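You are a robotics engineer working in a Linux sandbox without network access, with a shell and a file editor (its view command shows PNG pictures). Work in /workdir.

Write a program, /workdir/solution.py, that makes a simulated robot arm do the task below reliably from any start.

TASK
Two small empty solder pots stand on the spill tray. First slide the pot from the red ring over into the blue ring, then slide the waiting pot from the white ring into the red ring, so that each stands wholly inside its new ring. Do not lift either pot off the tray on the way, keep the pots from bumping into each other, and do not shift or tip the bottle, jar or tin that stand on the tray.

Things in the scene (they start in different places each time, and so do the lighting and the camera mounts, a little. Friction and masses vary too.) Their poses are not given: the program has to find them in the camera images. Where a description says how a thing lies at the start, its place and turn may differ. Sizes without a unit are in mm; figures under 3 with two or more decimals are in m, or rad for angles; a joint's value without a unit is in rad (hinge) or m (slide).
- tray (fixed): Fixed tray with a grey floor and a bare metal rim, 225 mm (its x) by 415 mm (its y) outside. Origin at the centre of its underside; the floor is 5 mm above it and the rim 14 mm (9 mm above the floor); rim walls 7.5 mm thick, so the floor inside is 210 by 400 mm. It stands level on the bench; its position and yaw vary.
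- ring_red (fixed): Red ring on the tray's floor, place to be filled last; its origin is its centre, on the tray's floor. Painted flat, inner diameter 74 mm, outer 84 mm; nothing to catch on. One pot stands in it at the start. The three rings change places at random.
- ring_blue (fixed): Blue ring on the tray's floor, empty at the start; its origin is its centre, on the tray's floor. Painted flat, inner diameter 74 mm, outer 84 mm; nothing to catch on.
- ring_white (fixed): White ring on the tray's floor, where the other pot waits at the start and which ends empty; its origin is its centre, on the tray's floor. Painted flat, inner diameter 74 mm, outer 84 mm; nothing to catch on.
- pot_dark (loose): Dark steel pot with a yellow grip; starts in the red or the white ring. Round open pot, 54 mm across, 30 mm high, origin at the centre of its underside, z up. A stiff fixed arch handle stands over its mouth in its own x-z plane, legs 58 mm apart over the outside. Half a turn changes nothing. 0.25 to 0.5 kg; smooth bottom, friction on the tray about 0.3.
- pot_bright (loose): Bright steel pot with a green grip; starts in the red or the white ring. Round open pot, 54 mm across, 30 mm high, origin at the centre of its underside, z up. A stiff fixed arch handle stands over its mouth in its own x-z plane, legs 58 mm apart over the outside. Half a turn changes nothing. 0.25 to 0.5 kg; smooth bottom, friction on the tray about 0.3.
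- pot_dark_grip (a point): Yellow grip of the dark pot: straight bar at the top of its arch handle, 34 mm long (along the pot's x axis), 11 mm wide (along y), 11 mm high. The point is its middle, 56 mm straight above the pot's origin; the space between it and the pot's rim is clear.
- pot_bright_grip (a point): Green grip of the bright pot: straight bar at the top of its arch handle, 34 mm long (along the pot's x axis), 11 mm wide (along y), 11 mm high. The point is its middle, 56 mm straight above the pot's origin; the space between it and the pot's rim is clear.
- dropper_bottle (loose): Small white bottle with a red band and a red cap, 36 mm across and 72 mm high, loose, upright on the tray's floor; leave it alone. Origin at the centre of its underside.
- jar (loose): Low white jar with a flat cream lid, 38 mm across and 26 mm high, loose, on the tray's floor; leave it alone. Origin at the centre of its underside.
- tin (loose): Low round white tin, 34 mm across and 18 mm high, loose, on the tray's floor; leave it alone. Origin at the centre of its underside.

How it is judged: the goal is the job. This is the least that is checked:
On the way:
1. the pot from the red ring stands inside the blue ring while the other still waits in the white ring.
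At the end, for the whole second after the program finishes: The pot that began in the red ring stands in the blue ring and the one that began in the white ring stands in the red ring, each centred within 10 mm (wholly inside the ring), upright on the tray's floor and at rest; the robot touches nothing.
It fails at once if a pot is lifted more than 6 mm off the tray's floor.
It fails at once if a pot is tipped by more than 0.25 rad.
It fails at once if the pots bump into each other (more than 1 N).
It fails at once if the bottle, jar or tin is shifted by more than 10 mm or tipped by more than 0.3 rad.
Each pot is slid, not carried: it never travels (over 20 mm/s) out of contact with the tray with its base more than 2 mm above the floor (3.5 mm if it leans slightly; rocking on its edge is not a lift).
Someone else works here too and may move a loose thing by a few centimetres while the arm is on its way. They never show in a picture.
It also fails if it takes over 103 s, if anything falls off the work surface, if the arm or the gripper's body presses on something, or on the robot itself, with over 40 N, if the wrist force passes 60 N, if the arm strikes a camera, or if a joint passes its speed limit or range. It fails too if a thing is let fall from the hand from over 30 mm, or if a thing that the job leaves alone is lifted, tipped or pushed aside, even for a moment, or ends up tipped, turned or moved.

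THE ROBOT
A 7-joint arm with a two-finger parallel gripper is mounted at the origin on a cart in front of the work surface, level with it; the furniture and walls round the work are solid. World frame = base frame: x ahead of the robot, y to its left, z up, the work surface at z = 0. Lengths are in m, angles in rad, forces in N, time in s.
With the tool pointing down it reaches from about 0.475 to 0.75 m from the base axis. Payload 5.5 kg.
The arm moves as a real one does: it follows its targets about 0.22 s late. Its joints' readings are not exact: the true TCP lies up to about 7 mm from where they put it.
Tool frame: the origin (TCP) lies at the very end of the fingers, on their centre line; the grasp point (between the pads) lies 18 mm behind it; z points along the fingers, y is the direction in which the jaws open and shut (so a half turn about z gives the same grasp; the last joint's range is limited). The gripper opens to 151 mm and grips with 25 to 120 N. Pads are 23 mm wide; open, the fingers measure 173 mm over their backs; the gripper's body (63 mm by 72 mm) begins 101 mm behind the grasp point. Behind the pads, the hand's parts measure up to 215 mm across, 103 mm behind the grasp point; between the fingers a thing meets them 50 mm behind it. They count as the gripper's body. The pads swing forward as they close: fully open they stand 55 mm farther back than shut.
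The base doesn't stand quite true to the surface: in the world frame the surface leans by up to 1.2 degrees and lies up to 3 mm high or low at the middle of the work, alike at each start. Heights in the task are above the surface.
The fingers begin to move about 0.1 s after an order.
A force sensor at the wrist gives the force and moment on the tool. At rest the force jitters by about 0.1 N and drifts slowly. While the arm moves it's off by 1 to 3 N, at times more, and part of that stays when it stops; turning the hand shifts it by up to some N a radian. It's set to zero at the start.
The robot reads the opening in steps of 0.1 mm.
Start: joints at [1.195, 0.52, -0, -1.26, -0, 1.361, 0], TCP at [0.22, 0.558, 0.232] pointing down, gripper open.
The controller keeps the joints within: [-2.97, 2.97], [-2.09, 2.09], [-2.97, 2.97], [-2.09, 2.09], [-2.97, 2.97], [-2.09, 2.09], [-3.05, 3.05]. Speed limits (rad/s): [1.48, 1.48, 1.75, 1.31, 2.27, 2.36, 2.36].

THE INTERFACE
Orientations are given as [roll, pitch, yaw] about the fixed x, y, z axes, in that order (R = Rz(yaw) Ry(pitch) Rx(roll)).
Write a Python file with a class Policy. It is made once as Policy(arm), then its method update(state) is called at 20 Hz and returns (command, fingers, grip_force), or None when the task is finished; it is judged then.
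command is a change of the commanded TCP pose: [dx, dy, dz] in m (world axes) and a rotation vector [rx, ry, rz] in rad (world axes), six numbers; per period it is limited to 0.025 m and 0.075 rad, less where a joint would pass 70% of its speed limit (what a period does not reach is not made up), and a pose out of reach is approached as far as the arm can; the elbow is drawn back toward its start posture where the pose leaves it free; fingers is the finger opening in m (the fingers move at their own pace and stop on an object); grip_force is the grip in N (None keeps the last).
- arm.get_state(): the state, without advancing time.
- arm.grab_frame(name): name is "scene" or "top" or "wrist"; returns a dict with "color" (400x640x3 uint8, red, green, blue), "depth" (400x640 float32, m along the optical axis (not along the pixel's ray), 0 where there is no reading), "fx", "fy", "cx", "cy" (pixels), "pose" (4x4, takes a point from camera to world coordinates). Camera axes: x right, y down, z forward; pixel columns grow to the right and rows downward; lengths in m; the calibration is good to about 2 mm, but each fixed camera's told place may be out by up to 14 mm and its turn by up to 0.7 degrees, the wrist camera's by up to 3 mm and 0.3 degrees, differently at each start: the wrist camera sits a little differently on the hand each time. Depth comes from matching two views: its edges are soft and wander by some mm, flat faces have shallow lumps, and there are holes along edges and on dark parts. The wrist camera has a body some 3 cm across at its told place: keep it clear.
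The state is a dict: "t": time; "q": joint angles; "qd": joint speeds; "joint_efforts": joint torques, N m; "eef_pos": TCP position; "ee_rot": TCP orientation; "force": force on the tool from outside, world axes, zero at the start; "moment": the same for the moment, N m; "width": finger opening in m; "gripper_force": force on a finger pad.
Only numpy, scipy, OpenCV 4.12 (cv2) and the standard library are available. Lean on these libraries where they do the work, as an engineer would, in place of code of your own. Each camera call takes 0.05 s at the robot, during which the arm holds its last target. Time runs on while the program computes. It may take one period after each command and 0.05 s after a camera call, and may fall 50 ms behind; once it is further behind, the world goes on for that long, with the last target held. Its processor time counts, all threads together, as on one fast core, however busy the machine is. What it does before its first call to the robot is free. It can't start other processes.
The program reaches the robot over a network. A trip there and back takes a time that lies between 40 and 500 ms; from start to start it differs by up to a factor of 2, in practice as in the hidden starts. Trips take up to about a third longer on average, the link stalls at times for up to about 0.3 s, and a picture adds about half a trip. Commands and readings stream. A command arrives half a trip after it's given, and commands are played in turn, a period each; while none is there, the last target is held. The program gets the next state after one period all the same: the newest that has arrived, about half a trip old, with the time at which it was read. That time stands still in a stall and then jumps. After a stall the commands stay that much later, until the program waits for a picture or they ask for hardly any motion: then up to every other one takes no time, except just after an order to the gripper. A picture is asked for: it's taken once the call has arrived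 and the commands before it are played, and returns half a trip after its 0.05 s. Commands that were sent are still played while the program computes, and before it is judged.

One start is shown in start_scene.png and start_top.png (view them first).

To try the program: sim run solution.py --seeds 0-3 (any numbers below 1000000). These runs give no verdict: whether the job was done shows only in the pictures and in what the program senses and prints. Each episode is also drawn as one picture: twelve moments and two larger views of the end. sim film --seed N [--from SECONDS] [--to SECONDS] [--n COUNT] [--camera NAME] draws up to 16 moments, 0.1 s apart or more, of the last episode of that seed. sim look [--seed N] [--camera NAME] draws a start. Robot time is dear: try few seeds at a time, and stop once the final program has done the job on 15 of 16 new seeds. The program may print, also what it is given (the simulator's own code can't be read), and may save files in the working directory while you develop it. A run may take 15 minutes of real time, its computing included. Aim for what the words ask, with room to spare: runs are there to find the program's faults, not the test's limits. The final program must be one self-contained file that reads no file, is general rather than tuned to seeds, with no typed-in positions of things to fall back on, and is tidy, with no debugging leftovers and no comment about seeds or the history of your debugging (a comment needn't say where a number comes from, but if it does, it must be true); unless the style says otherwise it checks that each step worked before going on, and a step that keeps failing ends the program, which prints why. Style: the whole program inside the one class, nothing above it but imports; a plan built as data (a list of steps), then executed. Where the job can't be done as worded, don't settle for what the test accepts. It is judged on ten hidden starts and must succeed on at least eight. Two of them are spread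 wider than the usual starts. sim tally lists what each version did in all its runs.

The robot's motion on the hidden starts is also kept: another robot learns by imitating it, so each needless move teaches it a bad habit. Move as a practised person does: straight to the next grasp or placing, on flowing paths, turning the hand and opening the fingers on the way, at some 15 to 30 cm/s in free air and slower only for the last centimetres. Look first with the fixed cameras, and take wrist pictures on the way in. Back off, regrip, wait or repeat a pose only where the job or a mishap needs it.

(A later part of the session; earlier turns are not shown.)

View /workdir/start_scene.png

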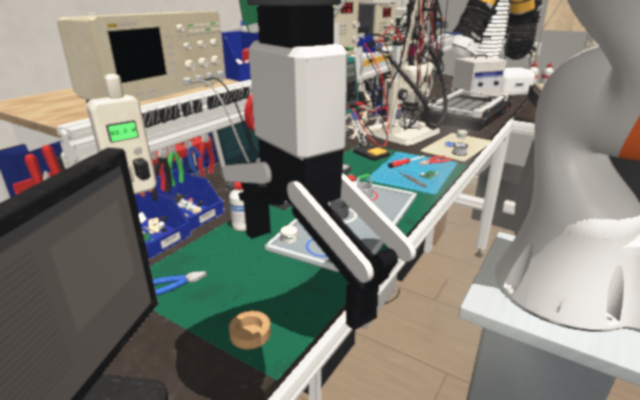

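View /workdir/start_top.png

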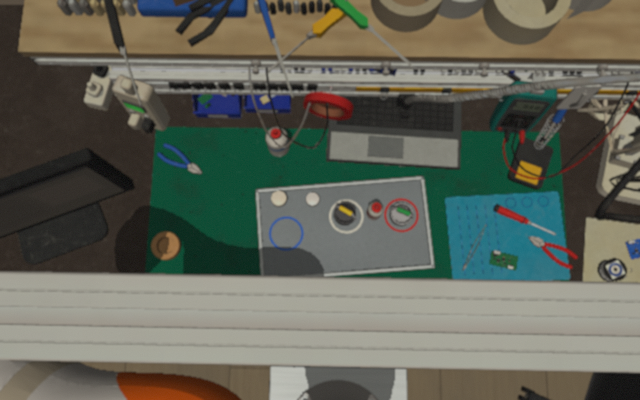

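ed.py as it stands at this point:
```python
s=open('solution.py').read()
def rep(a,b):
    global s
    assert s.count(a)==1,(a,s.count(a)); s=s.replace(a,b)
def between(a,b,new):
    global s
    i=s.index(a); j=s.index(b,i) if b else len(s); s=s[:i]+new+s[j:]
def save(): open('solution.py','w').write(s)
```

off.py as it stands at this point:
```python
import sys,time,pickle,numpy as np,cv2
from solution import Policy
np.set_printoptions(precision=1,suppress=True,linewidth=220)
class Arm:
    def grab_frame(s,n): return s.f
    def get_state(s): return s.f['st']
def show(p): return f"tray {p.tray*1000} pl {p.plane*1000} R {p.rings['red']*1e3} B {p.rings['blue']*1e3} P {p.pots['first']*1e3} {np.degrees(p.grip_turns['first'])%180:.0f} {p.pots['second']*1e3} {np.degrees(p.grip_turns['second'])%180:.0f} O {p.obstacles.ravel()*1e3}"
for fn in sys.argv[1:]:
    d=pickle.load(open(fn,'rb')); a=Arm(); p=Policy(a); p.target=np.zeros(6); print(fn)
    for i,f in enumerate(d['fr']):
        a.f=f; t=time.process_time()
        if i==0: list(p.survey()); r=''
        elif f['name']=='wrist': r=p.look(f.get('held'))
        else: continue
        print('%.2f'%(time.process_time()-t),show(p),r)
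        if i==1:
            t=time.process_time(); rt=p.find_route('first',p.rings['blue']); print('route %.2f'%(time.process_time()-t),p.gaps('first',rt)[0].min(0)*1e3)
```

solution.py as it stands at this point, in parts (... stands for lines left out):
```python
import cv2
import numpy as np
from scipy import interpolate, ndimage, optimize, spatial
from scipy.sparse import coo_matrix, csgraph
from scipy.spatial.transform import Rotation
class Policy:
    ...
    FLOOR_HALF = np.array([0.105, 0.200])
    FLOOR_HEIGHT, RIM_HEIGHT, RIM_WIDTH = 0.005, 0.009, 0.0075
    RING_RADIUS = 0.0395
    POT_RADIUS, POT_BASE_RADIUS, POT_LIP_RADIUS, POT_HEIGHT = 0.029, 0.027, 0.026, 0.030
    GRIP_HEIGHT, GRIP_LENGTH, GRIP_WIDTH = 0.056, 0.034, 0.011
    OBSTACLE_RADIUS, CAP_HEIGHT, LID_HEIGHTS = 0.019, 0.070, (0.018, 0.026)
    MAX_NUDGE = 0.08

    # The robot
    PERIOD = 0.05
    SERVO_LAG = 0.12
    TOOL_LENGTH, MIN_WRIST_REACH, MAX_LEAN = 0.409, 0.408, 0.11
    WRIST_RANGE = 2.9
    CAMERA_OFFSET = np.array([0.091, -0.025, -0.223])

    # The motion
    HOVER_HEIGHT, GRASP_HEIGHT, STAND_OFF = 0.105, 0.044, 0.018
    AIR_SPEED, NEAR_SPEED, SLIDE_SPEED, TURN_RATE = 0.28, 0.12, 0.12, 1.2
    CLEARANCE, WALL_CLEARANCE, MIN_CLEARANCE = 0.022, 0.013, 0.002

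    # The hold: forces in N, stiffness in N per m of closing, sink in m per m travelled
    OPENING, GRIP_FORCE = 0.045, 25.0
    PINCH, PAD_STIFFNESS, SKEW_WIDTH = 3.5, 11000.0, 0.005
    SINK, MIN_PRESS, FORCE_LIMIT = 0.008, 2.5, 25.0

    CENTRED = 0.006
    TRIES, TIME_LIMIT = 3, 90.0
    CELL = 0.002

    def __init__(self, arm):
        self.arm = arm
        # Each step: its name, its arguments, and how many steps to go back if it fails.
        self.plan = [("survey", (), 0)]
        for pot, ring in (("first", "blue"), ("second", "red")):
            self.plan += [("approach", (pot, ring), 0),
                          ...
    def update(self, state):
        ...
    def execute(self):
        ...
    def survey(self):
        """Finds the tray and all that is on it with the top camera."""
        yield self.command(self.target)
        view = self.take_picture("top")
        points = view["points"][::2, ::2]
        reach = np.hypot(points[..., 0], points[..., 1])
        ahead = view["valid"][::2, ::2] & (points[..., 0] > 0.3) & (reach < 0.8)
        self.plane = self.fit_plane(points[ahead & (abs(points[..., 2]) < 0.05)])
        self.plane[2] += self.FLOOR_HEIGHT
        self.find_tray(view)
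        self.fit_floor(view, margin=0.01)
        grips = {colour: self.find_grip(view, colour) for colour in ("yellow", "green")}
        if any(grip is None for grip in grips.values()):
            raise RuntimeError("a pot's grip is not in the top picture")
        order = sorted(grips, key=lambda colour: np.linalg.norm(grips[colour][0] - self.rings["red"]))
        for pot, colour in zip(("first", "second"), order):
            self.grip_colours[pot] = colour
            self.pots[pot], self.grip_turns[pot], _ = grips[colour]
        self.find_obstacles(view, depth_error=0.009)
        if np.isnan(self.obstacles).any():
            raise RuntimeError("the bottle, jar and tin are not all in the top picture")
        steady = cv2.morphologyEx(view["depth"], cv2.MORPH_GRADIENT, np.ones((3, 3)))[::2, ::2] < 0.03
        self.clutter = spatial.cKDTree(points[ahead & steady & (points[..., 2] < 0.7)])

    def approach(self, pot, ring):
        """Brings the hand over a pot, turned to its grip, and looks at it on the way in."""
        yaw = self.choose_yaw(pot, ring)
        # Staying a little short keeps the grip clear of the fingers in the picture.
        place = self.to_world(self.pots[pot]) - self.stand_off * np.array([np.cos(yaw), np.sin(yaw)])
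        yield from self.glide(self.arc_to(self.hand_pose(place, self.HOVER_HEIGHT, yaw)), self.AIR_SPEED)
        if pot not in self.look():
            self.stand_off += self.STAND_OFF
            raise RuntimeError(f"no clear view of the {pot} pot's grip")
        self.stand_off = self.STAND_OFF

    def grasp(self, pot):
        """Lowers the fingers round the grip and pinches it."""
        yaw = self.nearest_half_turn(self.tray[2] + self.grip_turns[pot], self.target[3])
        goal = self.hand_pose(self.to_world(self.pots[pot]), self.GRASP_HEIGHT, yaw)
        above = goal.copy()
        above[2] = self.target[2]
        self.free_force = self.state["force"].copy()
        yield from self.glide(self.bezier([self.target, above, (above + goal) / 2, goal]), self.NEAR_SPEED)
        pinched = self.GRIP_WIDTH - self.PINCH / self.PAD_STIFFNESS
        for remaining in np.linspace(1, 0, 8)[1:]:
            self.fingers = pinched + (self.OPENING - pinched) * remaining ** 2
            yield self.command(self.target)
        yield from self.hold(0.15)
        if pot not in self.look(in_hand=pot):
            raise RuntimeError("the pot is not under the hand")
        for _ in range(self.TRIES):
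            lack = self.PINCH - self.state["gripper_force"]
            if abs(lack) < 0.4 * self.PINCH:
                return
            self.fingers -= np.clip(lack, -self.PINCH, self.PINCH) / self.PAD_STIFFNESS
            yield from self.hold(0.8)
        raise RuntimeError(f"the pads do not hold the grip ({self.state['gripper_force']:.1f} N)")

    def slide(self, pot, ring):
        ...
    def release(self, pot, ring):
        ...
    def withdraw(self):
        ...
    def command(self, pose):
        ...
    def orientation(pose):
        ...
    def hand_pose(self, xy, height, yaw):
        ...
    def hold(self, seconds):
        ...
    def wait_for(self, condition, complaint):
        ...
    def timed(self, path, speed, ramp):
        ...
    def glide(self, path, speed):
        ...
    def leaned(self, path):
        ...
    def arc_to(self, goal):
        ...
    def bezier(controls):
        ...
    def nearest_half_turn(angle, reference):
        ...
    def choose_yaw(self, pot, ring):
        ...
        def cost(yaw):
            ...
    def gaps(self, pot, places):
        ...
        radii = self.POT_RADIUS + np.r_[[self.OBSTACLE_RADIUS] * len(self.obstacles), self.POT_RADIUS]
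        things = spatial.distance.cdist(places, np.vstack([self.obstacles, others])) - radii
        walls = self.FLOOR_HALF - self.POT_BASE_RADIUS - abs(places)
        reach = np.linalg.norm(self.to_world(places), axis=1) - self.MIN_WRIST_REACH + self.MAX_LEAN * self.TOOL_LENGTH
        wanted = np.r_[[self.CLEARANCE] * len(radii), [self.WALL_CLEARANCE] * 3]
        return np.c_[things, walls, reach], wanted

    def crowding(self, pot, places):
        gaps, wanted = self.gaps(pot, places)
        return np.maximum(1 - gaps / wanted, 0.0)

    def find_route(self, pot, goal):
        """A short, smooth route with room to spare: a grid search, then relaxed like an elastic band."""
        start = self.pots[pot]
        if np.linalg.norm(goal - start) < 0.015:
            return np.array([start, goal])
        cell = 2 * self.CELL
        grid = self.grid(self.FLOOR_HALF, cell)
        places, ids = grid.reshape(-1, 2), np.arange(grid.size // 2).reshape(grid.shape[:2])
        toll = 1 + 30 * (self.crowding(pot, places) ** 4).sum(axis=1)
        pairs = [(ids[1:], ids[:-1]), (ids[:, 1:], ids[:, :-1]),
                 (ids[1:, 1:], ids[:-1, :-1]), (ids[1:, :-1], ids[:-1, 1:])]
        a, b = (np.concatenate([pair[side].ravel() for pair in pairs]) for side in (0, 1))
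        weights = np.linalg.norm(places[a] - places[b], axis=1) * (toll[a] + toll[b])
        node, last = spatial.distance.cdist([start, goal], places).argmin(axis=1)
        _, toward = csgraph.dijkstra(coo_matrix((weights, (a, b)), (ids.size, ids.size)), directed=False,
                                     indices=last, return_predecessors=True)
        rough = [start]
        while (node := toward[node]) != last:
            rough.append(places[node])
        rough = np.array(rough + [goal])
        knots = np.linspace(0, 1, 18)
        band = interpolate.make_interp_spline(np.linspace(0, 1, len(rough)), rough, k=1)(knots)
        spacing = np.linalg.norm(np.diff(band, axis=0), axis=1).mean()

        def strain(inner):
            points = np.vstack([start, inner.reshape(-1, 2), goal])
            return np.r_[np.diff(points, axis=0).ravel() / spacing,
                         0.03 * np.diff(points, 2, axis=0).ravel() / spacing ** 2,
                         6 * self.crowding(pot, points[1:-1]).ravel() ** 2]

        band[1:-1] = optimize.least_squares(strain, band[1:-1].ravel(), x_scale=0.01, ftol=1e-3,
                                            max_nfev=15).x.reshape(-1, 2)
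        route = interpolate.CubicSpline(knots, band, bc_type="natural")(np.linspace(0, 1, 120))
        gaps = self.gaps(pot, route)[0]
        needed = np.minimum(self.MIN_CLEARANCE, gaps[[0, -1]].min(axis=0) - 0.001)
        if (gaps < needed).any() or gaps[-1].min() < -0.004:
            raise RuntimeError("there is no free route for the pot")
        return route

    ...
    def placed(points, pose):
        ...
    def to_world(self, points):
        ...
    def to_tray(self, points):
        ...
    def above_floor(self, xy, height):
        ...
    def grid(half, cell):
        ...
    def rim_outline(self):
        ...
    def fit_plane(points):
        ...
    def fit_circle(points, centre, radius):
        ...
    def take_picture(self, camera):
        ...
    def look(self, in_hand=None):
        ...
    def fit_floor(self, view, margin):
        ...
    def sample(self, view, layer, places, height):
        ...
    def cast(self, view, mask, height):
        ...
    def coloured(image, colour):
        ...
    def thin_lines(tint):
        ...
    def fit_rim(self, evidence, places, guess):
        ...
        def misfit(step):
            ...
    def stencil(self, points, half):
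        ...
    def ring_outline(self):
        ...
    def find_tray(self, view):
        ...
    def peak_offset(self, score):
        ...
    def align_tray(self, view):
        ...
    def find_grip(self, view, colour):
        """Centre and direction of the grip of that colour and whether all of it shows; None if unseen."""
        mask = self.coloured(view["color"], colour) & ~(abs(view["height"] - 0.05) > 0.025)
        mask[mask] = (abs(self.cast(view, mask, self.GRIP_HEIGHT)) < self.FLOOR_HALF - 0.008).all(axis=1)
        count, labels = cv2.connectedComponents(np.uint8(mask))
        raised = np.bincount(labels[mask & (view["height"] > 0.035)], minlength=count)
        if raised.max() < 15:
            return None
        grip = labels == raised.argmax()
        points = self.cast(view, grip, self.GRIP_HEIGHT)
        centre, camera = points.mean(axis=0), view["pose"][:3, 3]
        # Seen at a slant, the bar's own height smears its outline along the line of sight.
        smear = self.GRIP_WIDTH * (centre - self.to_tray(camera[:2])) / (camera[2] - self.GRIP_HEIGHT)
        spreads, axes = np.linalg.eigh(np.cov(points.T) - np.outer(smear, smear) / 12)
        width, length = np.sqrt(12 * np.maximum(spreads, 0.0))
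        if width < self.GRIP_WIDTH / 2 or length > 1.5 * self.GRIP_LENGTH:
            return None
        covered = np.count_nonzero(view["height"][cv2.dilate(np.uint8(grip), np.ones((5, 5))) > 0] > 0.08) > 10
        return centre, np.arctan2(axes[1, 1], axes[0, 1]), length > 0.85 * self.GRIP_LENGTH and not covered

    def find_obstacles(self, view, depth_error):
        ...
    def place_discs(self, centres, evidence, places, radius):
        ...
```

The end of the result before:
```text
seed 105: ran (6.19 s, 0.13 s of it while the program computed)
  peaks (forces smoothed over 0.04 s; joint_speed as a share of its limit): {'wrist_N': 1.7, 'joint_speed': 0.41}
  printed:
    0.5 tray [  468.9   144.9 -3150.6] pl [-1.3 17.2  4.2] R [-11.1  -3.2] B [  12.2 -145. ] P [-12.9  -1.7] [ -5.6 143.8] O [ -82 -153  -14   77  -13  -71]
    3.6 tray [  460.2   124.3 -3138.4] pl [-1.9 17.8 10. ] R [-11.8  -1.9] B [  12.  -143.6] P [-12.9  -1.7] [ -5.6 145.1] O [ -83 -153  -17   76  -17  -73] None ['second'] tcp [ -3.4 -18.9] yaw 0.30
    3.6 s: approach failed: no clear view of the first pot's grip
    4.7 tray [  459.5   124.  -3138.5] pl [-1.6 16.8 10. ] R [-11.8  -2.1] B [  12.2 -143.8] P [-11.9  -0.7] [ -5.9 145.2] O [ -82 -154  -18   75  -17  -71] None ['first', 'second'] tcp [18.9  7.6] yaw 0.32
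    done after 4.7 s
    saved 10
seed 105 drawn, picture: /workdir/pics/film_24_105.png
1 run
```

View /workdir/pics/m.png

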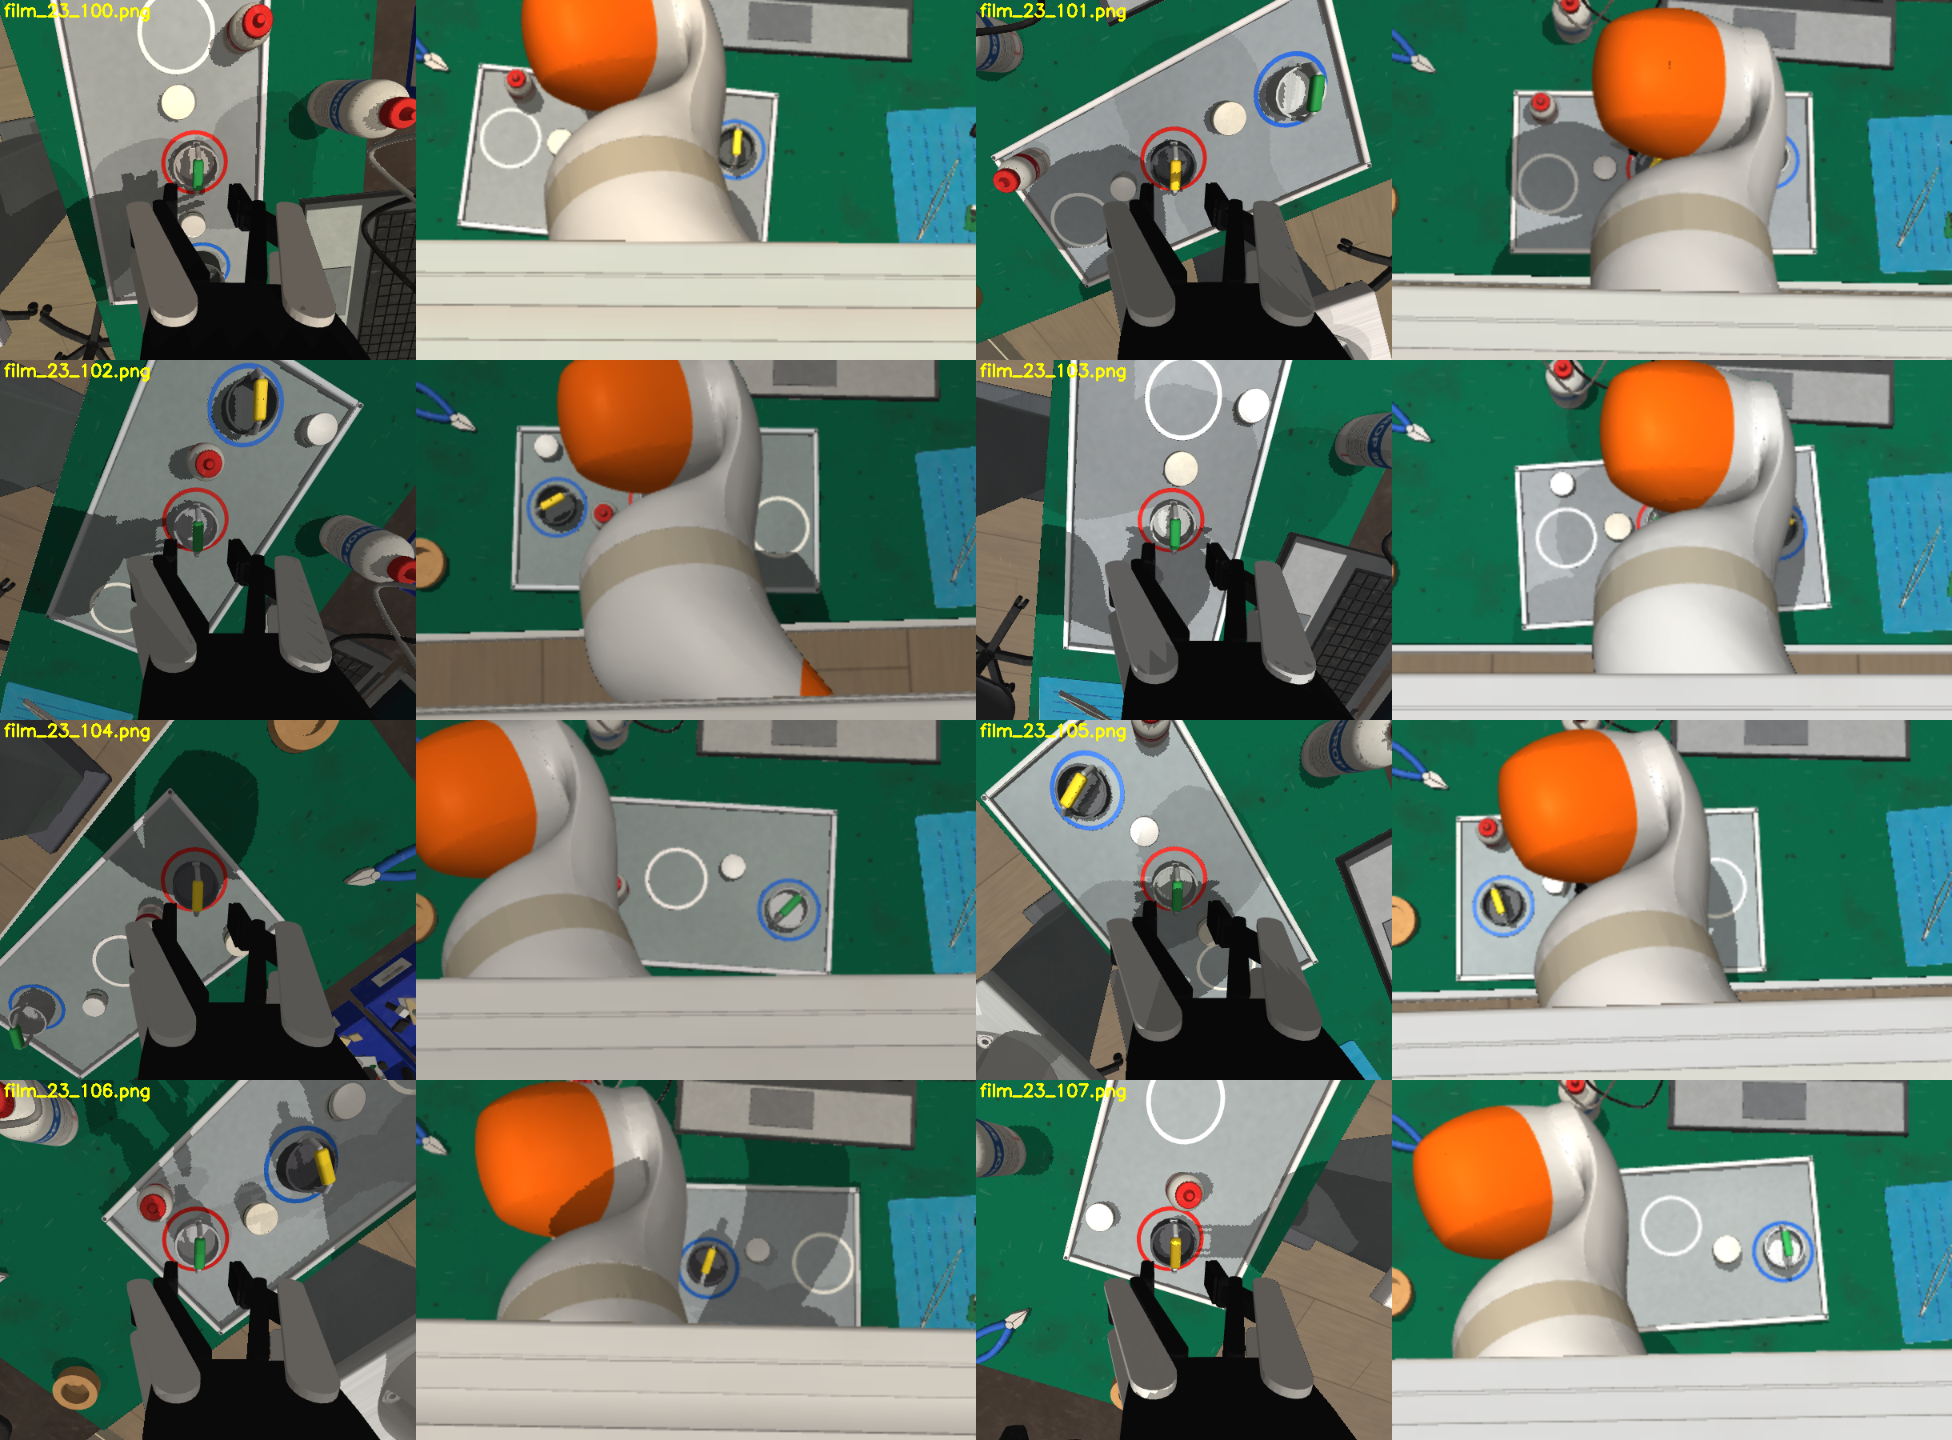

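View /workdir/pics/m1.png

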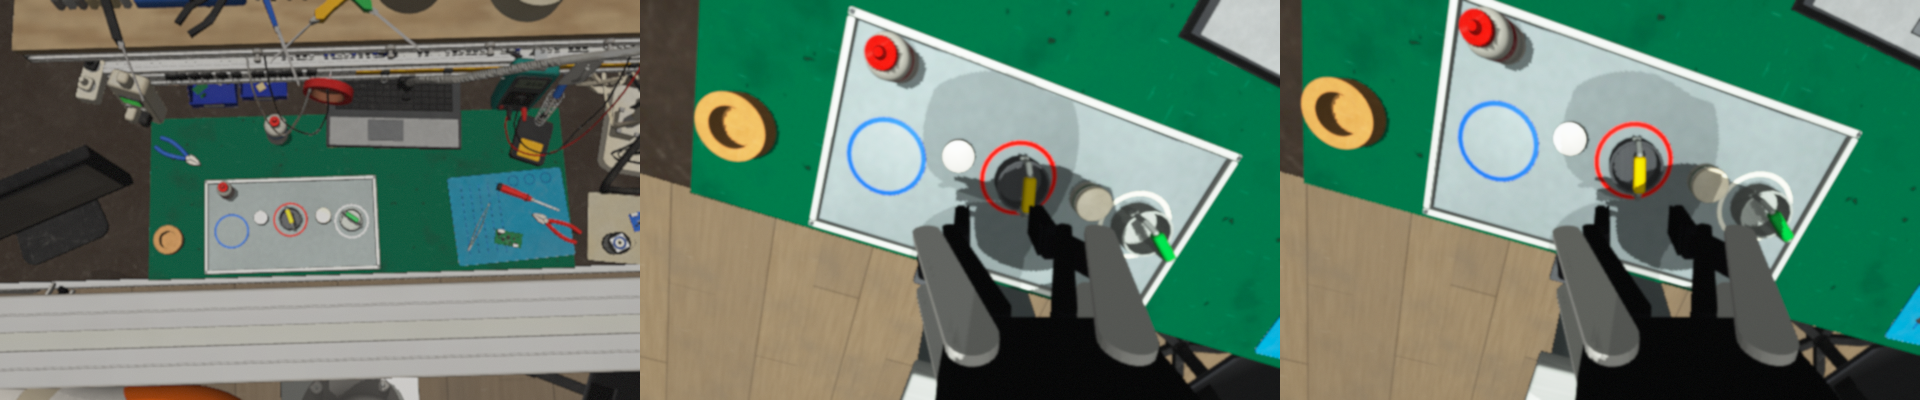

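```bash
cd /workdir; python - <<'E'
from ed import *
rep('''        covered = np.count_nonzero(view["height"][cv2.dilate(np.uint8(grip), np.ones((5, 5))) > 0] > 0.08) > 10
''','''        border = (cv2.dilate(np.uint8(grip), np.ones((5, 5))) > 0) & ~grip
        covered = np.mean(view["height"][border] > 0.08) > 0.15
''')
rep("0.105, 0.044, 0.018","0.105, 0.044, 0.025")
rep("self.stand_off += self.STAND_OFF","self.stand_off += self.STAND_OFF / 2")
rep('''        toll = 1 + 30 * (self.crowding(pot, places) ** 4).sum(axis=1)
''','''        crowding = self.crowding(pot, places)
        toll = 1 + 30 * (crowding ** 4).sum(axis=1) + 1000 * (crowding > 1).any(axis=1)
''')
rep('''    def crowding(self, pot, places):
''','''    def crowding(self, pot, places):
        """How far each gap falls short: 0 when it is as wide as wanted, 1 at contact."""
''')
rep('''        yield self.command(self.target)
        view = self.take_picture("top")''','''        yield self.command(self.target)  # sets the fingers narrowing while the picture is taken
        view = self.take_picture("top")''')
rep("    # The robot\n","    # The robot (s, m, rad)\n")
rep("    # The motion\n","    # The motion (m, m/s, rad/s)\n")
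rep('''    CENTRED = 0.006
    TRIES, TIME_LIMIT = 3, 90.0
    CELL = 0.002
''','''    # The checks and the maps (m, s)
    CENTRED = 0.006
    TRIES, TIME_LIMIT = 3, 90.0
    CELL = 0.002
''')
save()
E
sed 's/^        covered = \(.*\) > 0.15/        print("cov",colour,round(\1,2),round(length,3)); covered = \1 > 0.15/' solution.py > /tmp/solution.py; cp off.py /tmp/; (cd /tmp; python off.py /workdir/data/r_9.pkl /workdir/data/r_10.pkl | grep -E 'cov|pkl' | tr '\n' ';'); echo; cat solution.py
```

```text
/workdir/data/r_9.pkl;cov yellow 0.0 0.034;cov green 0.0 0.031;cov green 0.24 0.027;cov green 0.0 0.033;cov yellow 0.0 0.036;cov yellow 0.0 0.035;cov green 0.0 0.033;cov green 0.0 0.033;cov yellow 0.27 0.029;cov green 0.0 0.033;cov green 0.0 0.032;/workdir/data/r_10.pkl;cov yellow 0.0 0.034;cov green 0.0 0.031;cov yellow 0.06 0.033;cov green 0.0 0.034;cov yellow 0.0 0.034;cov green 0.0 0.034;
import cv2
import numpy as np
from scipy import interpolate, ndimage, optimize, spatial
from scipy.sparse import coo_matrix, csgraph
from scipy.spatial.transform import Rotation


class Policy:
    """Slides two solder pots from ring to ring, holding each by its grip.

    The arm is too stiff to follow the floor with a firm grasp, so the grip is only pinched and the
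    hand sinks a little as it travels: the pads slip down the grip under a few newtons, which keeps
    the pot on the floor without ever pressing it hard.

    Rings, pots and obstacles are kept in the tray's frame, and every wrist picture places the tray
    anew. Heights are above the tray's floor. A hand pose is [x, y, z, yaw, slope_x, slope_y]: the
    tool points straight at a plane with those slopes. Steps are generators that yield one command
    per period and raise RuntimeError when their check fails.
    """

    # The things (m)
    FLOOR_HALF = np.array([0.105, 0.200])
    FLOOR_HEIGHT, RIM_HEIGHT, RIM_WIDTH = 0.005, 0.009, 0.0075
    RING_RADIUS = 0.0395
    POT_RADIUS, POT_BASE_RADIUS, POT_LIP_RADIUS, POT_HEIGHT = 0.029, 0.027, 0.026, 0.030
    GRIP_HEIGHT, GRIP_LENGTH, GRIP_WIDTH = 0.056, 0.034, 0.011
    OBSTACLE_RADIUS, CAP_HEIGHT, LID_HEIGHTS = 0.019, 0.070, (0.018, 0.026)
    MAX_NUDGE = 0.08

    # The robot (s, m, rad)
    PERIOD = 0.05
    SERVO_LAG = 0.12
    TOOL_LENGTH, MIN_WRIST_REACH, MAX_LEAN = 0.409, 0.408, 0.11
    WRIST_RANGE = 2.9
    CAMERA_OFFSET = np.array([0.091, -0.025, -0.223])

    # The motion (m, m/s, rad/s)
    HOVER_HEIGHT, GRASP_HEIGHT, STAND_OFF = 0.105, 0.044, 0.025
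    AIR_SPEED, NEAR_SPEED, SLIDE_SPEED, TURN_RATE = 0.28, 0.12, 0.12, 1.2
    CLEARANCE, WALL_CLEARANCE, MIN_CLEARANCE = 0.022, 0.013, 0.002

    # The hold: forces in N, stiffness in N per m of closing, sink in m per m travelled
    OPENING, GRIP_FORCE = 0.045, 25.0
    PINCH, PAD_STIFFNESS, SKEW_WIDTH = 3.5, 11000.0, 0.005
    SINK, MIN_PRESS, FORCE_LIMIT = 0.008, 2.5, 25.0

    # The checks and the maps (m, s)
    CENTRED = 0.006
    TRIES, TIME_LIMIT = 3, 90.0
    CELL = 0.002

    def __init__(self, arm):
        self.arm = arm
        # Each step: its name, its arguments, and how many steps to go back if it fails.
        self.plan = [("survey", (), 0)]
        for pot, ring in (("first", "blue"), ("second", "red")):
            self.plan += [("approach", (pot, ring), 0),
                          ("grasp", (pot,), 1),
                          ("slide", (pot, ring), 2),
                          ("release", (pot, ring), 2)]
        self.plan += [("withdraw", (), 0)]
        self.state = None
        self.target = None
        self.fingers = self.OPENING
        self.stand_off = self.STAND_OFF
        self.free_force = np.zeros(3)
        self.plane = None
        self.tray = np.zeros(3)
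        self.rings, self.pots, self.grip_colours, self.grip_turns = {}, {}, {}, {}
        self.obstacles = np.full((3, 2), np.nan)
        self.clutter = None
        self.commands = self.execute()

    def update(self, state):
        self.state = state
        if self.target is None:
            self.target = np.r_[state["eef_pos"], state["ee_rot"][2], 0.0, 0.0]
        return next(self.commands, None)

    def execute(self):
        """Runs the plan; a step that keeps failing ends it."""
        index, failures = 0, [0] * len(self.plan)
        while index < len(self.plan):
            name, arguments, back = self.plan[index]
            try:
                yield from getattr(self, name)(*arguments)
                index += 1
            except RuntimeError as error:
                failures[index] += 1
                print(f"{self.state['t']:.1f} s: {name} failed: {error}")
                if self.fingers < self.OPENING:
                    self.fingers = self.OPENING
                    yield from self.hold(0.4)
                if failures[index] >= self.TRIES or self.state["t"] > self.TIME_LIMIT:
                    print(f"giving up at step '{name}': {error}")
                    return
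                index -= back
        print(f"done after {self.state['t']:.1f} s")

    # ---------------------------------------------------------------- steps

    def survey(self):
        """Finds the tray and all that is on it with the top camera."""
        yield self.command(self.target)  # sets the fingers narrowing while the picture is taken
        view = self.take_picture("top")
        points = view["points"][::2, ::2]
        reach = np.hypot(points[..., 0], points[..., 1])
        ahead = view["valid"][::2, ::2] & (points[..., 0] > 0.3) & (reach < 0.8)
        self.plane = self.fit_plane(points[ahead & (abs(points[..., 2]) < 0.05)])
        self.plane[2] += self.FLOOR_HEIGHT
        self.find_tray(view)
        self.fit_floor(view, margin=0.01)
        grips = {colour: self.find_grip(view, colour) for colour in ("yellow", "green")}
        if any(grip is None for grip in grips.values()):
            raise RuntimeError("a pot's grip is not in the top picture")
        order = sorted(grips, key=lambda colour: np.linalg.norm(grips[colour][0] - self.rings["red"]))
        for pot, colour in zip(("first", "second"), order):
            self.grip_colours[pot] = colour
            self.pots[pot], self.grip_turns[pot], _ = grips[colour]
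        self.find_obstacles(view, depth_error=0.009)
        if np.isnan(self.obstacles).any():
            raise RuntimeError("the bottle, jar and tin are not all in the top picture")
        steady = cv2.morphologyEx(view["depth"], cv2.MORPH_GRADIENT, np.ones((3, 3)))[::2, ::2] < 0.03
        self.clutter = spatial.cKDTree(points[ahead & steady & (points[..., 2] < 0.7)])

    def approach(self, pot, ring):
        """Brings the hand over a pot, turned to its grip, and looks at it on the way in."""
        yaw = self.choose_yaw(pot, ring)
        # Staying a little short keeps the grip clear of the fingers in the picture.
        place = self.to_world(self.pots[pot]) - self.stand_off * np.array([np.cos(yaw), np.sin(yaw)])
        yield from self.glide(self.arc_to(self.hand_pose(place, self.HOVER_HEIGHT, yaw)), self.AIR_SPEED)
        if pot not in self.look():
            self.stand_off += self.STAND_OFF / 2
            raise RuntimeError(f"no clear view of the {pot} pot's grip")
        self.stand_off = self.STAND_OFF

    def grasp(self, pot):
        """Lowers the fingers round the grip and pinches it."""
        yaw = self.nearest_half_turn(self.tray[2] + self.grip_turns[pot], self.target[3])
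        goal = self.hand_pose(self.to_world(self.pots[pot]), self.GRASP_HEIGHT, yaw)
        above = goal.copy()
        above[2] = self.target[2]
        self.free_force = self.state["force"].copy()
        yield from self.glide(self.bezier([self.target, above, (above + goal) / 2, goal]), self.NEAR_SPEED)
        pinched = self.GRIP_WIDTH - self.PINCH / self.PAD_STIFFNESS
        for remaining in np.linspace(1, 0, 8)[1:]:
            self.fingers = pinched + (self.OPENING - pinched) * remaining ** 2
            yield self.command(self.target)
        yield from self.hold(0.15)
        if pot not in self.look(in_hand=pot):
            raise RuntimeError("the pot is not under the hand")
        for _ in range(self.TRIES):
            lack = self.PINCH - self.state["gripper_force"]
            if abs(lack) < 0.4 * self.PINCH:
                return
            self.fingers -= np.clip(lack, -self.PINCH, self.PINCH) / self.PAD_STIFFNESS
            yield from self.hold(0.8)
        raise RuntimeError(f"the pads do not hold the grip ({self.state['gripper_force']:.1f} N)")

    def slide(self, pot, ring):
        """Slides the pinched pot round the obstacles into a ring, lightly pressed on the floor."""
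        route = self.to_world(self.find_route(pot, self.rings[ring]))
        shift = route - route[0]
        travelled = np.r_[0.0, np.cumsum(np.linalg.norm(np.diff(route, axis=0), axis=1))]
        path = np.tile(self.target, (len(route), 1))
        path[:, :2] += shift
        path[:, 2] += shift @ self.plane[:2] - self.SINK * travelled
        poses = self.timed(self.leaned(path), self.SLIDE_SPEED, ramp=0.5)
        # Leading by the servo's lag keeps the arm from cutting corners.
        poses[1:-1] += self.SERVO_LAG * (poses[2:] - poses[:-2]) / (2 * self.PERIOD)
        extra_sink, pinched = 0.0, self.fingers
        jaw_axis = np.array([np.sin(self.target[3]), -np.cos(self.target[3])])
        for pose in poses[1:]:
            self.pots[pot] = self.to_tray(self.target[:2] - path[0, :2] + route[0])
            force = self.state["force"] - self.free_force
            if self.state["gripper_force"] < 0.2 * self.PINCH:
                raise RuntimeError("the grip has slipped out of the fingers")
            if np.linalg.norm(force) > self.FORCE_LIMIT:
                raise RuntimeError("the pot is caught on something")
            if force[2] < self.MIN_PRESS:
                extra_sink += 0.001 * self.PERIOD
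            pose[2] -= extra_sink
            # Pads that lean sideways meet the bar askew and so find it wider.
            self.fingers = pinched + self.SKEW_WIDTH * abs((pose[4:] - path[0, 4:]) @ jaw_axis)
            yield self.command(pose)

    def release(self, pot, ring):
        """Opens the fingers and checks that the pot stands in the middle of the ring."""
        yield from self.hold(0.1)
        self.fingers = self.OPENING
        yield from self.hold(0.2)
        seen = self.look(in_hand=pot)
        yield from self.wait_for(lambda: self.state["width"] > self.GRIP_WIDTH + 0.002, "the fingers did not open")
        if pot not in seen:
            raise RuntimeError("the pot is not under the hand")
        miss = np.linalg.norm(self.pots[pot] - self.rings[ring])
        print(f"the {pot} pot stands {1000 * miss:.1f} mm from the {ring} ring's centre")
        if miss > self.CENTRED:
            raise RuntimeError("the pot is off centre")

    def withdraw(self):
        """Lifts the hand clear of the things."""
        goal = self.hand_pose(self.target[:2], self.HOVER_HEIGHT, self.target[3])
        yield from self.glide(np.array([self.target, goal]), self.AIR_SPEED)
        yield from self.wait_for(lambda: self.state["eef_pos"][2] > goal[2] - 0.025, "the hand did not rise")

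    # ---------------------------------------------------------------- motion

    def command(self, pose):
        """The command that takes the arm's target to a hand pose."""
        turn = self.orientation(pose) * self.orientation(self.target).inv()
        change = np.r_[pose[:3] - self.target[:3], turn.as_rotvec()]
        self.target = np.array(pose)
        return change, self.fingers, self.GRIP_FORCE

    @staticmethod
    def orientation(pose):
        return Rotation.from_rotvec([pose[5], -pose[4], 0.0]) * Rotation.from_euler("xyz", [np.pi, 0.0, pose[3]])

    def hand_pose(self, xy, height, yaw):
        return np.r_[self.above_floor(xy, height), yaw, self.plane[:2]]

    def hold(self, seconds):
        for _ in range(round(seconds / self.PERIOD)):
            yield self.command(self.target)

    def wait_for(self, condition, complaint):
        deadline = self.state["t"] + 2.5
        while not condition():
            if self.state["t"] > deadline:
                raise RuntimeError(complaint)
            yield self.command(self.target)

    def timed(self, path, speed, ramp):
        """A path's poses, one per period, easing in and out."""
        steps = np.diff(path, axis=0)
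        cost = np.maximum(np.linalg.norm(steps[:, :3], axis=1) / speed, abs(steps[:, 3]) / self.TURN_RATE)
        progress = np.r_[0.0, np.cumsum(cost + 1e-9)]
        ramp = min(ramp, max(np.sqrt(ramp * progress[-1]), 0.15))
        count = int(np.ceil((max(progress[-1], ramp) + ramp) / self.PERIOD))
        times = (np.arange(count) + 0.5) * self.PERIOD
        pace = np.sin(np.pi / 2 * np.minimum(np.minimum(times, times[::-1]) / ramp, 1.0)) ** 2
        share = np.r_[0.0, np.cumsum(pace)] / pace.sum()
        return interpolate.make_interp_spline(progress / progress[-1], path, k=1)(share)

    def glide(self, path, speed):
        """Follows a path through free air."""
        for pose in self.timed(path, speed, ramp=0.45)[1:]:
            if self.state["force"][2] - self.free_force[2] > self.FORCE_LIMIT / 2 and pose[2] < self.target[2]:
                raise RuntimeError("the hand met something on its way down")
            yield self.command(pose)

    def leaned(self, path):
        """A sliding path with the hand leaning away from the base where the elbow cannot fold enough."""
        wrists = path[:, :2] - self.TOOL_LENGTH * path[:, 4:]
        reach = np.linalg.norm(wrists, axis=1, keepdims=True)
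        lack = 0.003 * np.logaddexp(0.0, (self.MIN_WRIST_REACH - reach) / 0.003)
        outward, along = wrists / reach, np.array([np.cos(path[0, 3]), np.sin(path[0, 3])])
        # Leaning along the grip merely pivots the pads on it, so that direction is preferred.
        direction = 0.1 * outward + np.outer(outward @ along, along)
        lean = direction * lack / self.TOOL_LENGTH / np.sum(direction * outward, axis=1, keepdims=True)
        lean -= lean[0]
        path = path.copy()
        path[:, :2] -= (self.GRIP_HEIGHT - self.GRASP_HEIGHT) * lean
        path[:, 4:] -= lean
        return path

    def arc_to(self, goal):
        """A path to a hovering pose that, from among the things, first rises clear of them."""
        start = self.target
        if start[2] > goal[2] - 0.02:
            return np.array([start, goal])
        knee = start.copy()
        knee[2] = self.above_floor(start[:2], self.GRIP_HEIGHT + self.GRIP_WIDTH)[2]
        corner = knee.copy()
        corner[2] = goal[2] + 0.02
        return np.vstack([start, self.bezier([knee, corner, (corner + goal) / 2, goal])])

    @staticmethod
    def bezier(controls):
        return interpolate.BPoly(np.array(controls)[:, None], [0, 1])(np.linspace(0, 1, 40))

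    @staticmethod
    def nearest_half_turn(angle, reference):
        return angle + np.pi * np.round((reference - angle) / np.pi)

    def choose_yaw(self, pot, ring):
        """Of the half turns that fit the grip, the nearest one that suits the wrist joint and camera."""
        ends = self.to_world(np.array([self.pots[pot], self.rings[ring]]))
        bearings = np.arctan2(ends[:, 1], ends[:, 0])

        def cost(yaw):
            hands = np.array([self.hand_pose(xy, height, yaw)[:3] for xy in np.linspace(*ends, 8)
                              for height in (self.GRASP_HEIGHT, self.HOVER_HEIGHT)])
            cameras = hands + self.orientation(np.r_[0, 0, 0, yaw, 0, 0]).apply(self.CAMERA_OFFSET)
< truncated lines 297-361 >
...eometry

    @staticmethod
    def placed(points, pose):
        cos, sin = np.cos(pose[2]), np.sin(pose[2])
        return points @ np.array([[cos, sin], [-sin, cos]]) + pose[:2]

    def to_world(self, points):
        return self.placed(points, self.tray)

    def to_tray(self, points):
        return self.placed(points - self.tray[:2], [0.0, 0.0, -self.tray[2]])

    def above_floor(self, xy, height):
        return np.concatenate([xy, (xy @ self.plane[:2] + self.plane[2] + height)[..., None]], axis=-1)

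    @staticmethod
    def grid(half, cell):
        x, y = (cell * np.arange(-n, n + 1) for n in np.ceil(np.asarray(half) / cell))
        return np.stack(np.meshgrid(x, y, indexing="ij"), axis=-1)

    def rim_outline(self):
        x, y = self.FLOOR_HALF + self.RIM_WIDTH / 2
        corners = np.array([[x, y], [-x, y], [-x, -y], [x, -y], [x, y]])
        return np.vstack([np.linspace(a, b, int(np.linalg.norm(b - a) / 0.004), endpoint=False)
                          for a, b in zip(corners, corners[1:])])

    @staticmethod
    def fit_plane(points):
        """[a, b, c] of the plane z = a x + b y + c that most of the points lie on."""
        if len(points) < 300:
            raise RuntimeError("too little of the work surface is in the picture")
        terms, z = np.c_[points[:, :2], np.ones(len(points))], points[:, 2]
        plane = np.array([0.0, 0.0, np.median(z)])
        for band in (0.012, 0.006, 0.004, 0.003):
            near = abs(terms @ plane - z) < band
            plane = np.linalg.lstsq(terms[near], z[near], rcond=None)[0]
        return plane

    @staticmethod
    def fit_circle(points, centre, radius):
        """Centre of the circle of known radius near a guess; None if too little of it shows."""
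        for band in (0.010, 0.005):
            near = points[abs(np.linalg.norm(points - centre, axis=1) - radius) < band]
            sectors = np.unique(np.floor(np.arctan2(*(near - centre).T) * 12 / np.pi))
            if len(sectors) < 8:
                return None
            centre = optimize.least_squares(lambda c: np.linalg.norm(near - c, axis=1) - radius, centre,
                                            loss="soft_l1", f_scale=0.002, x_scale=0.001).x
        return centre

    # ---------------------------------------------------------------- vision

    def take_picture(self, camera):
        view = dict(self.arm.grab_frame(camera))
        self.state = self.arm.get_state()
        rows, columns = np.indices(view["depth"].shape, dtype=np.float32)
        rays = np.dstack([(columns - view["cx"]) / view["fx"], (rows - view["cy"]) / view["fy"], np.ones_like(rows)])
        view["rays"] = cv2.transform(rays, view["pose"][:3, :3])
        view["points"] = view["rays"] * view["depth"][..., None] + view["pose"][:3, 3].astype(np.float32)
        view["valid"] = view["depth"] > 0
        return view

    def look(self, in_hand=None):
        """Updates all that a wrist picture shows; returns the pots that it shows well."""
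        view = self.take_picture("wrist")
        before = np.vstack([*self.pots.values(), self.obstacles])
        self.fit_floor(view, margin=0.025)
        self.align_tray(view)
        self.fit_floor(view, margin=0.008)
        on_floor = abs(view["height"]) < 0.004
        for ring, centre in self.rings.items():
            paint = self.cast(view, on_floor & self.coloured(view["color"], ring), 0.0)
            found = self.fit_circle(paint, centre, self.RING_RADIUS)
            self.rings[ring] = centre if found is None else found
        taller = cv2.dilate(np.uint8(view["height"] > self.POT_HEIGHT + 0.006), np.ones((7, 7))) > 0
        lips = self.to_tray(view["points"][(view["height"] > self.POT_HEIGHT - 0.006) & ~taller][:, :2])
        seen = []
        for pot, colour in self.grip_colours.items():
            if pot == in_hand:
                found = self.fit_circle(lips, self.to_tray(self.state["eef_pos"][:2]), self.POT_LIP_RADIUS)
                if found is not None:
                    self.pots[pot] = found
                    seen.append(pot)
            elif (grip := self.find_grip(view, colour)) is not None:
                centre, turn, whole = grip
                moved = np.linalg.norm(centre - self.pots[pot])
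                if moved < self.MAX_NUDGE and (whole or moved > self.GRIP_LENGTH / 2):
                    self.pots[pot] = centre
                    if whole:
                        self.grip_turns[pot] = turn
                        seen.append(pot)
        self.find_obstacles(view, depth_error=0.004)
        moves = np.linalg.norm(np.vstack([*self.pots.values(), self.obstacles]) - before, axis=1)
        for thing, move in zip(("the first pot", "the second pot", "the bottle", "a low thing", "a low thing"), moves):
            if move > 0.012:
                print(f"{self.state['t']:.1f} s: {thing} has been moved by {1000 * move:.0f} mm")
        return seen

    def fit_floor(self, view, margin):
        """Fits the floor's plane and gives each pixel its height above it (NaN without depth)."""
        points = view["points"][::2, ::2][view["valid"][::2, ::2]]
        inside = (abs(self.to_tray(points[:, :2])) < self.FLOOR_HALF - margin).all(axis=1)
        self.plane = self.fit_plane(points[inside & (abs(points[:, 2]) < 0.05)])
        height = view["points"] @ np.r_[-self.plane[:2], 1.0].astype(np.float32) - np.float32(self.plane[2])
        view["height"] = np.where(view["valid"], height, np.float32(np.nan))

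    def sample(self, view, layer, places, height):
        """A picture's layer as seen from straight above, at places on a plane parallel to the floor."""
        pose = view["pose"]
        local = (self.above_floor(self.to_world(places), height) - pose[:3, 3]) @ pose[:3, :3]
        pixels = local[..., :2] / local[..., 2:] * [view["fx"], view["fy"]] + [view["cx"], view["cy"]]
        return cv2.remap(view[layer], np.float32(pixels), None, cv2.INTER_LINEAR,
                         borderValue=np.nan if layer == "height" else 0)

    def cast(self, view, mask, height):
        """Where the rays of the masked pixels meet a plane parallel to the floor."""
        rays, origin, normal = view["rays"][mask], view["pose"][:3, 3], np.r_[-self.plane[:2], 1.0]
        lengths = (self.plane[2] + height - origin @ normal) / (rays @ normal)
        return self.to_tray(origin[:2] + lengths[:, None] * rays[:, :2])

    @staticmethod
    def coloured(image, colour):
        low, high = {"red": (-10, 10), "yellow": (18, 36), "green": (48, 74), "blue": (100, 125)}[colour]
        hue, saturation, value = cv2.split(cv2.cvtColor(image, cv2.COLOR_RGB2HSV))
        return ((hue.astype(np.int16) - low) % 180 <= high - low) & (saturation > 100) & (value > 35)

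    @staticmethod
    def thin_lines(tint):
        """From 0 to 1: how clearly each cell lies on a thin line that outshines its surroundings."""
        ridge = cv2.morphologyEx(cv2.GaussianBlur(tint, (0, 0), 0.7), cv2.MORPH_TOPHAT, np.ones((7, 7)))
        return np.tanh(ridge / 25)

    def fit_rim(self, evidence, places, guess):
        """The tray pose, near a guess, that lays its rim best on a map of where rim is seen."""
        outline, blurred = self.rim_outline(), cv2.GaussianBlur(evidence, (0, 0), 1.5)
        scale = np.array([0.004, 0.004, 0.02])

        def misfit(step):
            cells = (self.placed(outline, guess + step * scale) - places[0, 0]) / self.CELL
            return 0.002 * step @ step - ndimage.map_coordinates(blurred, cells.T, order=1).mean()

        fit = optimize.minimize(misfit, np.zeros(3), method="Nelder-Mead",
                                options={"initial_simplex": np.eye(4, 3), "xatol": 0.02})
        if -fit.fun < 0.1:
            raise RuntimeError("the tray's rim is not in the picture")
        pose = guess + fit.x * scale
        return np.r_[self.to_world(pose[:2]), self.tray[2] + pose[2]]

    def stencil(self, points, half):
        """A map, centred on the origin, with the cells under the points set."""
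        middle = np.ceil(np.asarray(half) / self.CELL).astype(int)
        image = np.zeros(2 * middle + 1, np.float32)
        image[tuple((np.round(points / self.CELL).astype(int) + middle).T)] = 1
        return image

    def ring_outline(self):
        angles = np.linspace(0, 2 * np.pi, 120, endpoint=False)
        return self.RING_RADIUS * np.c_[np.cos(angles), np.sin(angles)]

    def find_tray(self, view):
        """Searches the bench for the red and blue rings, then for the bright rim round them."""
        self.tray = np.zeros(3)
        places = self.grid([0.28, 0.55], self.CELL) + [0.55, 0.0]
        red, green, blue = cv2.split(np.float32(self.sample(view, "color", places, 0.0)))
        stencil = self.stencil(self.ring_outline(), [0.042, 0.042])
        rings = {}
        for ring, tint in (("red", red - (green + blue) / 2), ("blue", blue - (red + green) / 2)):
            score = cv2.filter2D(self.thin_lines(tint), -1, stencil / stencil.sum())
            if score.max() < 0.35:
                raise RuntimeError(f"the {ring} ring is not in the top picture")
            rings[ring] = places.reshape(-1, 2)[score.argmax()]
        along = rings["red"] - rings["blue"]
        self.tray = np.r_[(rings["red"] + rings["blue"]) / 2, np.arctan2(along[1], along[0]) - np.pi / 2]
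        places = self.grid([0.32, 0.37], self.CELL)
        bright = self.thin_lines(np.float32(self.sample(view, "color", places, self.RIM_HEIGHT).min(axis=2)))
        half, candidates = np.array([0.24, 0.24]), []
        for turn in np.arange(-0.7, 0.71, 0.05):
            stencil = self.stencil(self.placed(self.rim_outline(), [0, 0, turn]), half)
            score = cv2.matchTemplate(bright, stencil / stencil.sum(), cv2.TM_CCORR)
            candidates.append((score.max(), *self.peak_offset(score), turn))
        self.tray = self.fit_rim(bright, places, np.array(max(candidates)[1:]))
        self.rings = {ring: self.to_tray(centre) for ring, centre in rings.items()}
        if (abs(np.array(list(self.rings.values()))) > self.FLOOR_HALF - self.POT_RADIUS).any():
            raise RuntimeError("the rings found do not lie on the tray found")

    def peak_offset(self, score):
        """How far a score map's peak lies from its middle."""
        return self.CELL * (np.array(np.unravel_index(score.argmax(), score.shape)) - np.array(score.shape) // 2)

    def align_tray(self, view):
        """Corrects the tray's pose from its rim and rings in a wrist picture."""
        half = self.FLOOR_HALF + 0.01
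        places = self.grid(half + 0.05, self.CELL)
        rim = np.float32(abs(self.sample(view, "height", places, self.RIM_HEIGHT) - self.RIM_HEIGHT) < 0.003)
        score = cv2.matchTemplate(cv2.GaussianBlur(rim, (0, 0), 1.0), self.stencil(self.rim_outline(), half),
                                  cv2.TM_CCORR)
        floor = self.sample(view, "color", places, 0.0)
        for ring, centre in self.rings.items():
            score += cv2.matchTemplate(np.float32(self.coloured(floor, ring)),
                                       self.stencil(self.ring_outline() + centre, half), cv2.TM_CCORR)
        self.tray = self.fit_rim(rim, places, np.r_[self.peak_offset(score), 0.0])

    def find_grip(self, view, colour):
        """Centre and direction of the grip of that colour and whether all of it shows; None if unseen."""
        mask = self.coloured(view["color"], colour) & ~(abs(view["height"] - 0.05) > 0.025)
        mask[mask] = (abs(self.cast(view, mask, self.GRIP_HEIGHT)) < self.FLOOR_HALF - 0.008).all(axis=1)
        count, labels = cv2.connectedComponents(np.uint8(mask))
        raised = np.bincount(labels[mask & (view["height"] > 0.035)], minlength=count)
        if raised.max() < 15:
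            return None
        grip = labels == raised.argmax()
        points = self.cast(view, grip, self.GRIP_HEIGHT)
        centre, camera = points.mean(axis=0), view["pose"][:3, 3]
        # Seen at a slant, the bar's own height smears its outline along the line of sight.
        smear = self.GRIP_WIDTH * (centre - self.to_tray(camera[:2])) / (camera[2] - self.GRIP_HEIGHT)
        spreads, axes = np.linalg.eigh(np.cov(points.T) - np.outer(smear, smear) / 12)
        width, length = np.sqrt(12 * np.maximum(spreads, 0.0))
        if width < self.GRIP_WIDTH / 2 or length > 1.5 * self.GRIP_LENGTH:
            return None
        border = (cv2.dilate(np.uint8(grip), np.ones((5, 5))) > 0) & ~grip
        covered = np.mean(view["height"][border] > 0.08) > 0.15
        return centre, np.arctan2(axes[1, 1], axes[0, 1]), length > 0.85 * self.GRIP_LENGTH and not covered

    def find_obstacles(self, view, depth_error):
        """Finds the bottle by its red cap and the jar and tin by their flat lids, as far as they show."""
        places = self.grid(self.FLOOR_HALF, self.CELL)
        height = self.sample(view, "height", places, self.CAP_HEIGHT)
        cap = self.coloured(self.sample(view, "color", places, self.CAP_HEIGHT), "red") & (abs(height - 0.07) < 0.02)
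        self.place_discs(self.obstacles[:1], np.float32(cap) - (height < 0.04), places, 0.010)
        heights = [self.sample(view, "height", places, level) for level in self.LID_HEIGHTS]
        lid = np.any([abs(seen - level) < depth_error for seen, level in zip(heights, self.LID_HEIGHTS)], axis=0)
        lid &= ~(np.linalg.norm(places - self.obstacles[0], axis=2) < self.OBSTACLE_RADIUS + 0.003)
        for centre in self.pots.values():
            lid &= np.linalg.norm(places - centre, axis=2) > self.POT_RADIUS + 0.002
        self.place_discs(self.obstacles[1:], np.float32(lid) - (heights[0] < 0.005), places, 0.016)

    def place_discs(self, centres, evidence, places, radius):
        """Updates discs' centres (NaN if unknown) from a map of evidence for (1) and against (-1) them."""
        disc = np.float32(np.linalg.norm(self.grid([radius, radius], self.CELL), axis=2) <= radius)
        score = cv2.filter2D(evidence, -1, disc / disc.sum(), borderType=cv2.BORDER_CONSTANT)
        cells = np.nan_to_num((centres - places[0, 0]) / self.CELL, nan=-1)
        vacant = ndimage.map_coordinates(score, cells.T, order=1, cval=-1) < 0
        found = []
        while len(found) < len(centres) and (best := score.max()) > 0.5:
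            near = np.linalg.norm(places - places.reshape(-1, 2)[score.argmax()], axis=2) < 2 * radius
            found.append(np.r_[places[near & (score > best - 0.08)].mean(axis=0), best])
            score[near] = 0
        found = np.reshape(found, (-1, 3))
        moves = np.nan_to_num(spatial.distance.cdist(found[:, :2], centres))
        for new, old in zip(*optimize.linear_sum_assignment(moves)):
            # A half-hidden disc is placed badly, so it only counts if the old place is seen vacant.
            if moves[new, old] < self.MAX_NUDGE and (found[new, 2] > 0.85 or vacant[old]):
                centres[old] = found[new, :2]
```

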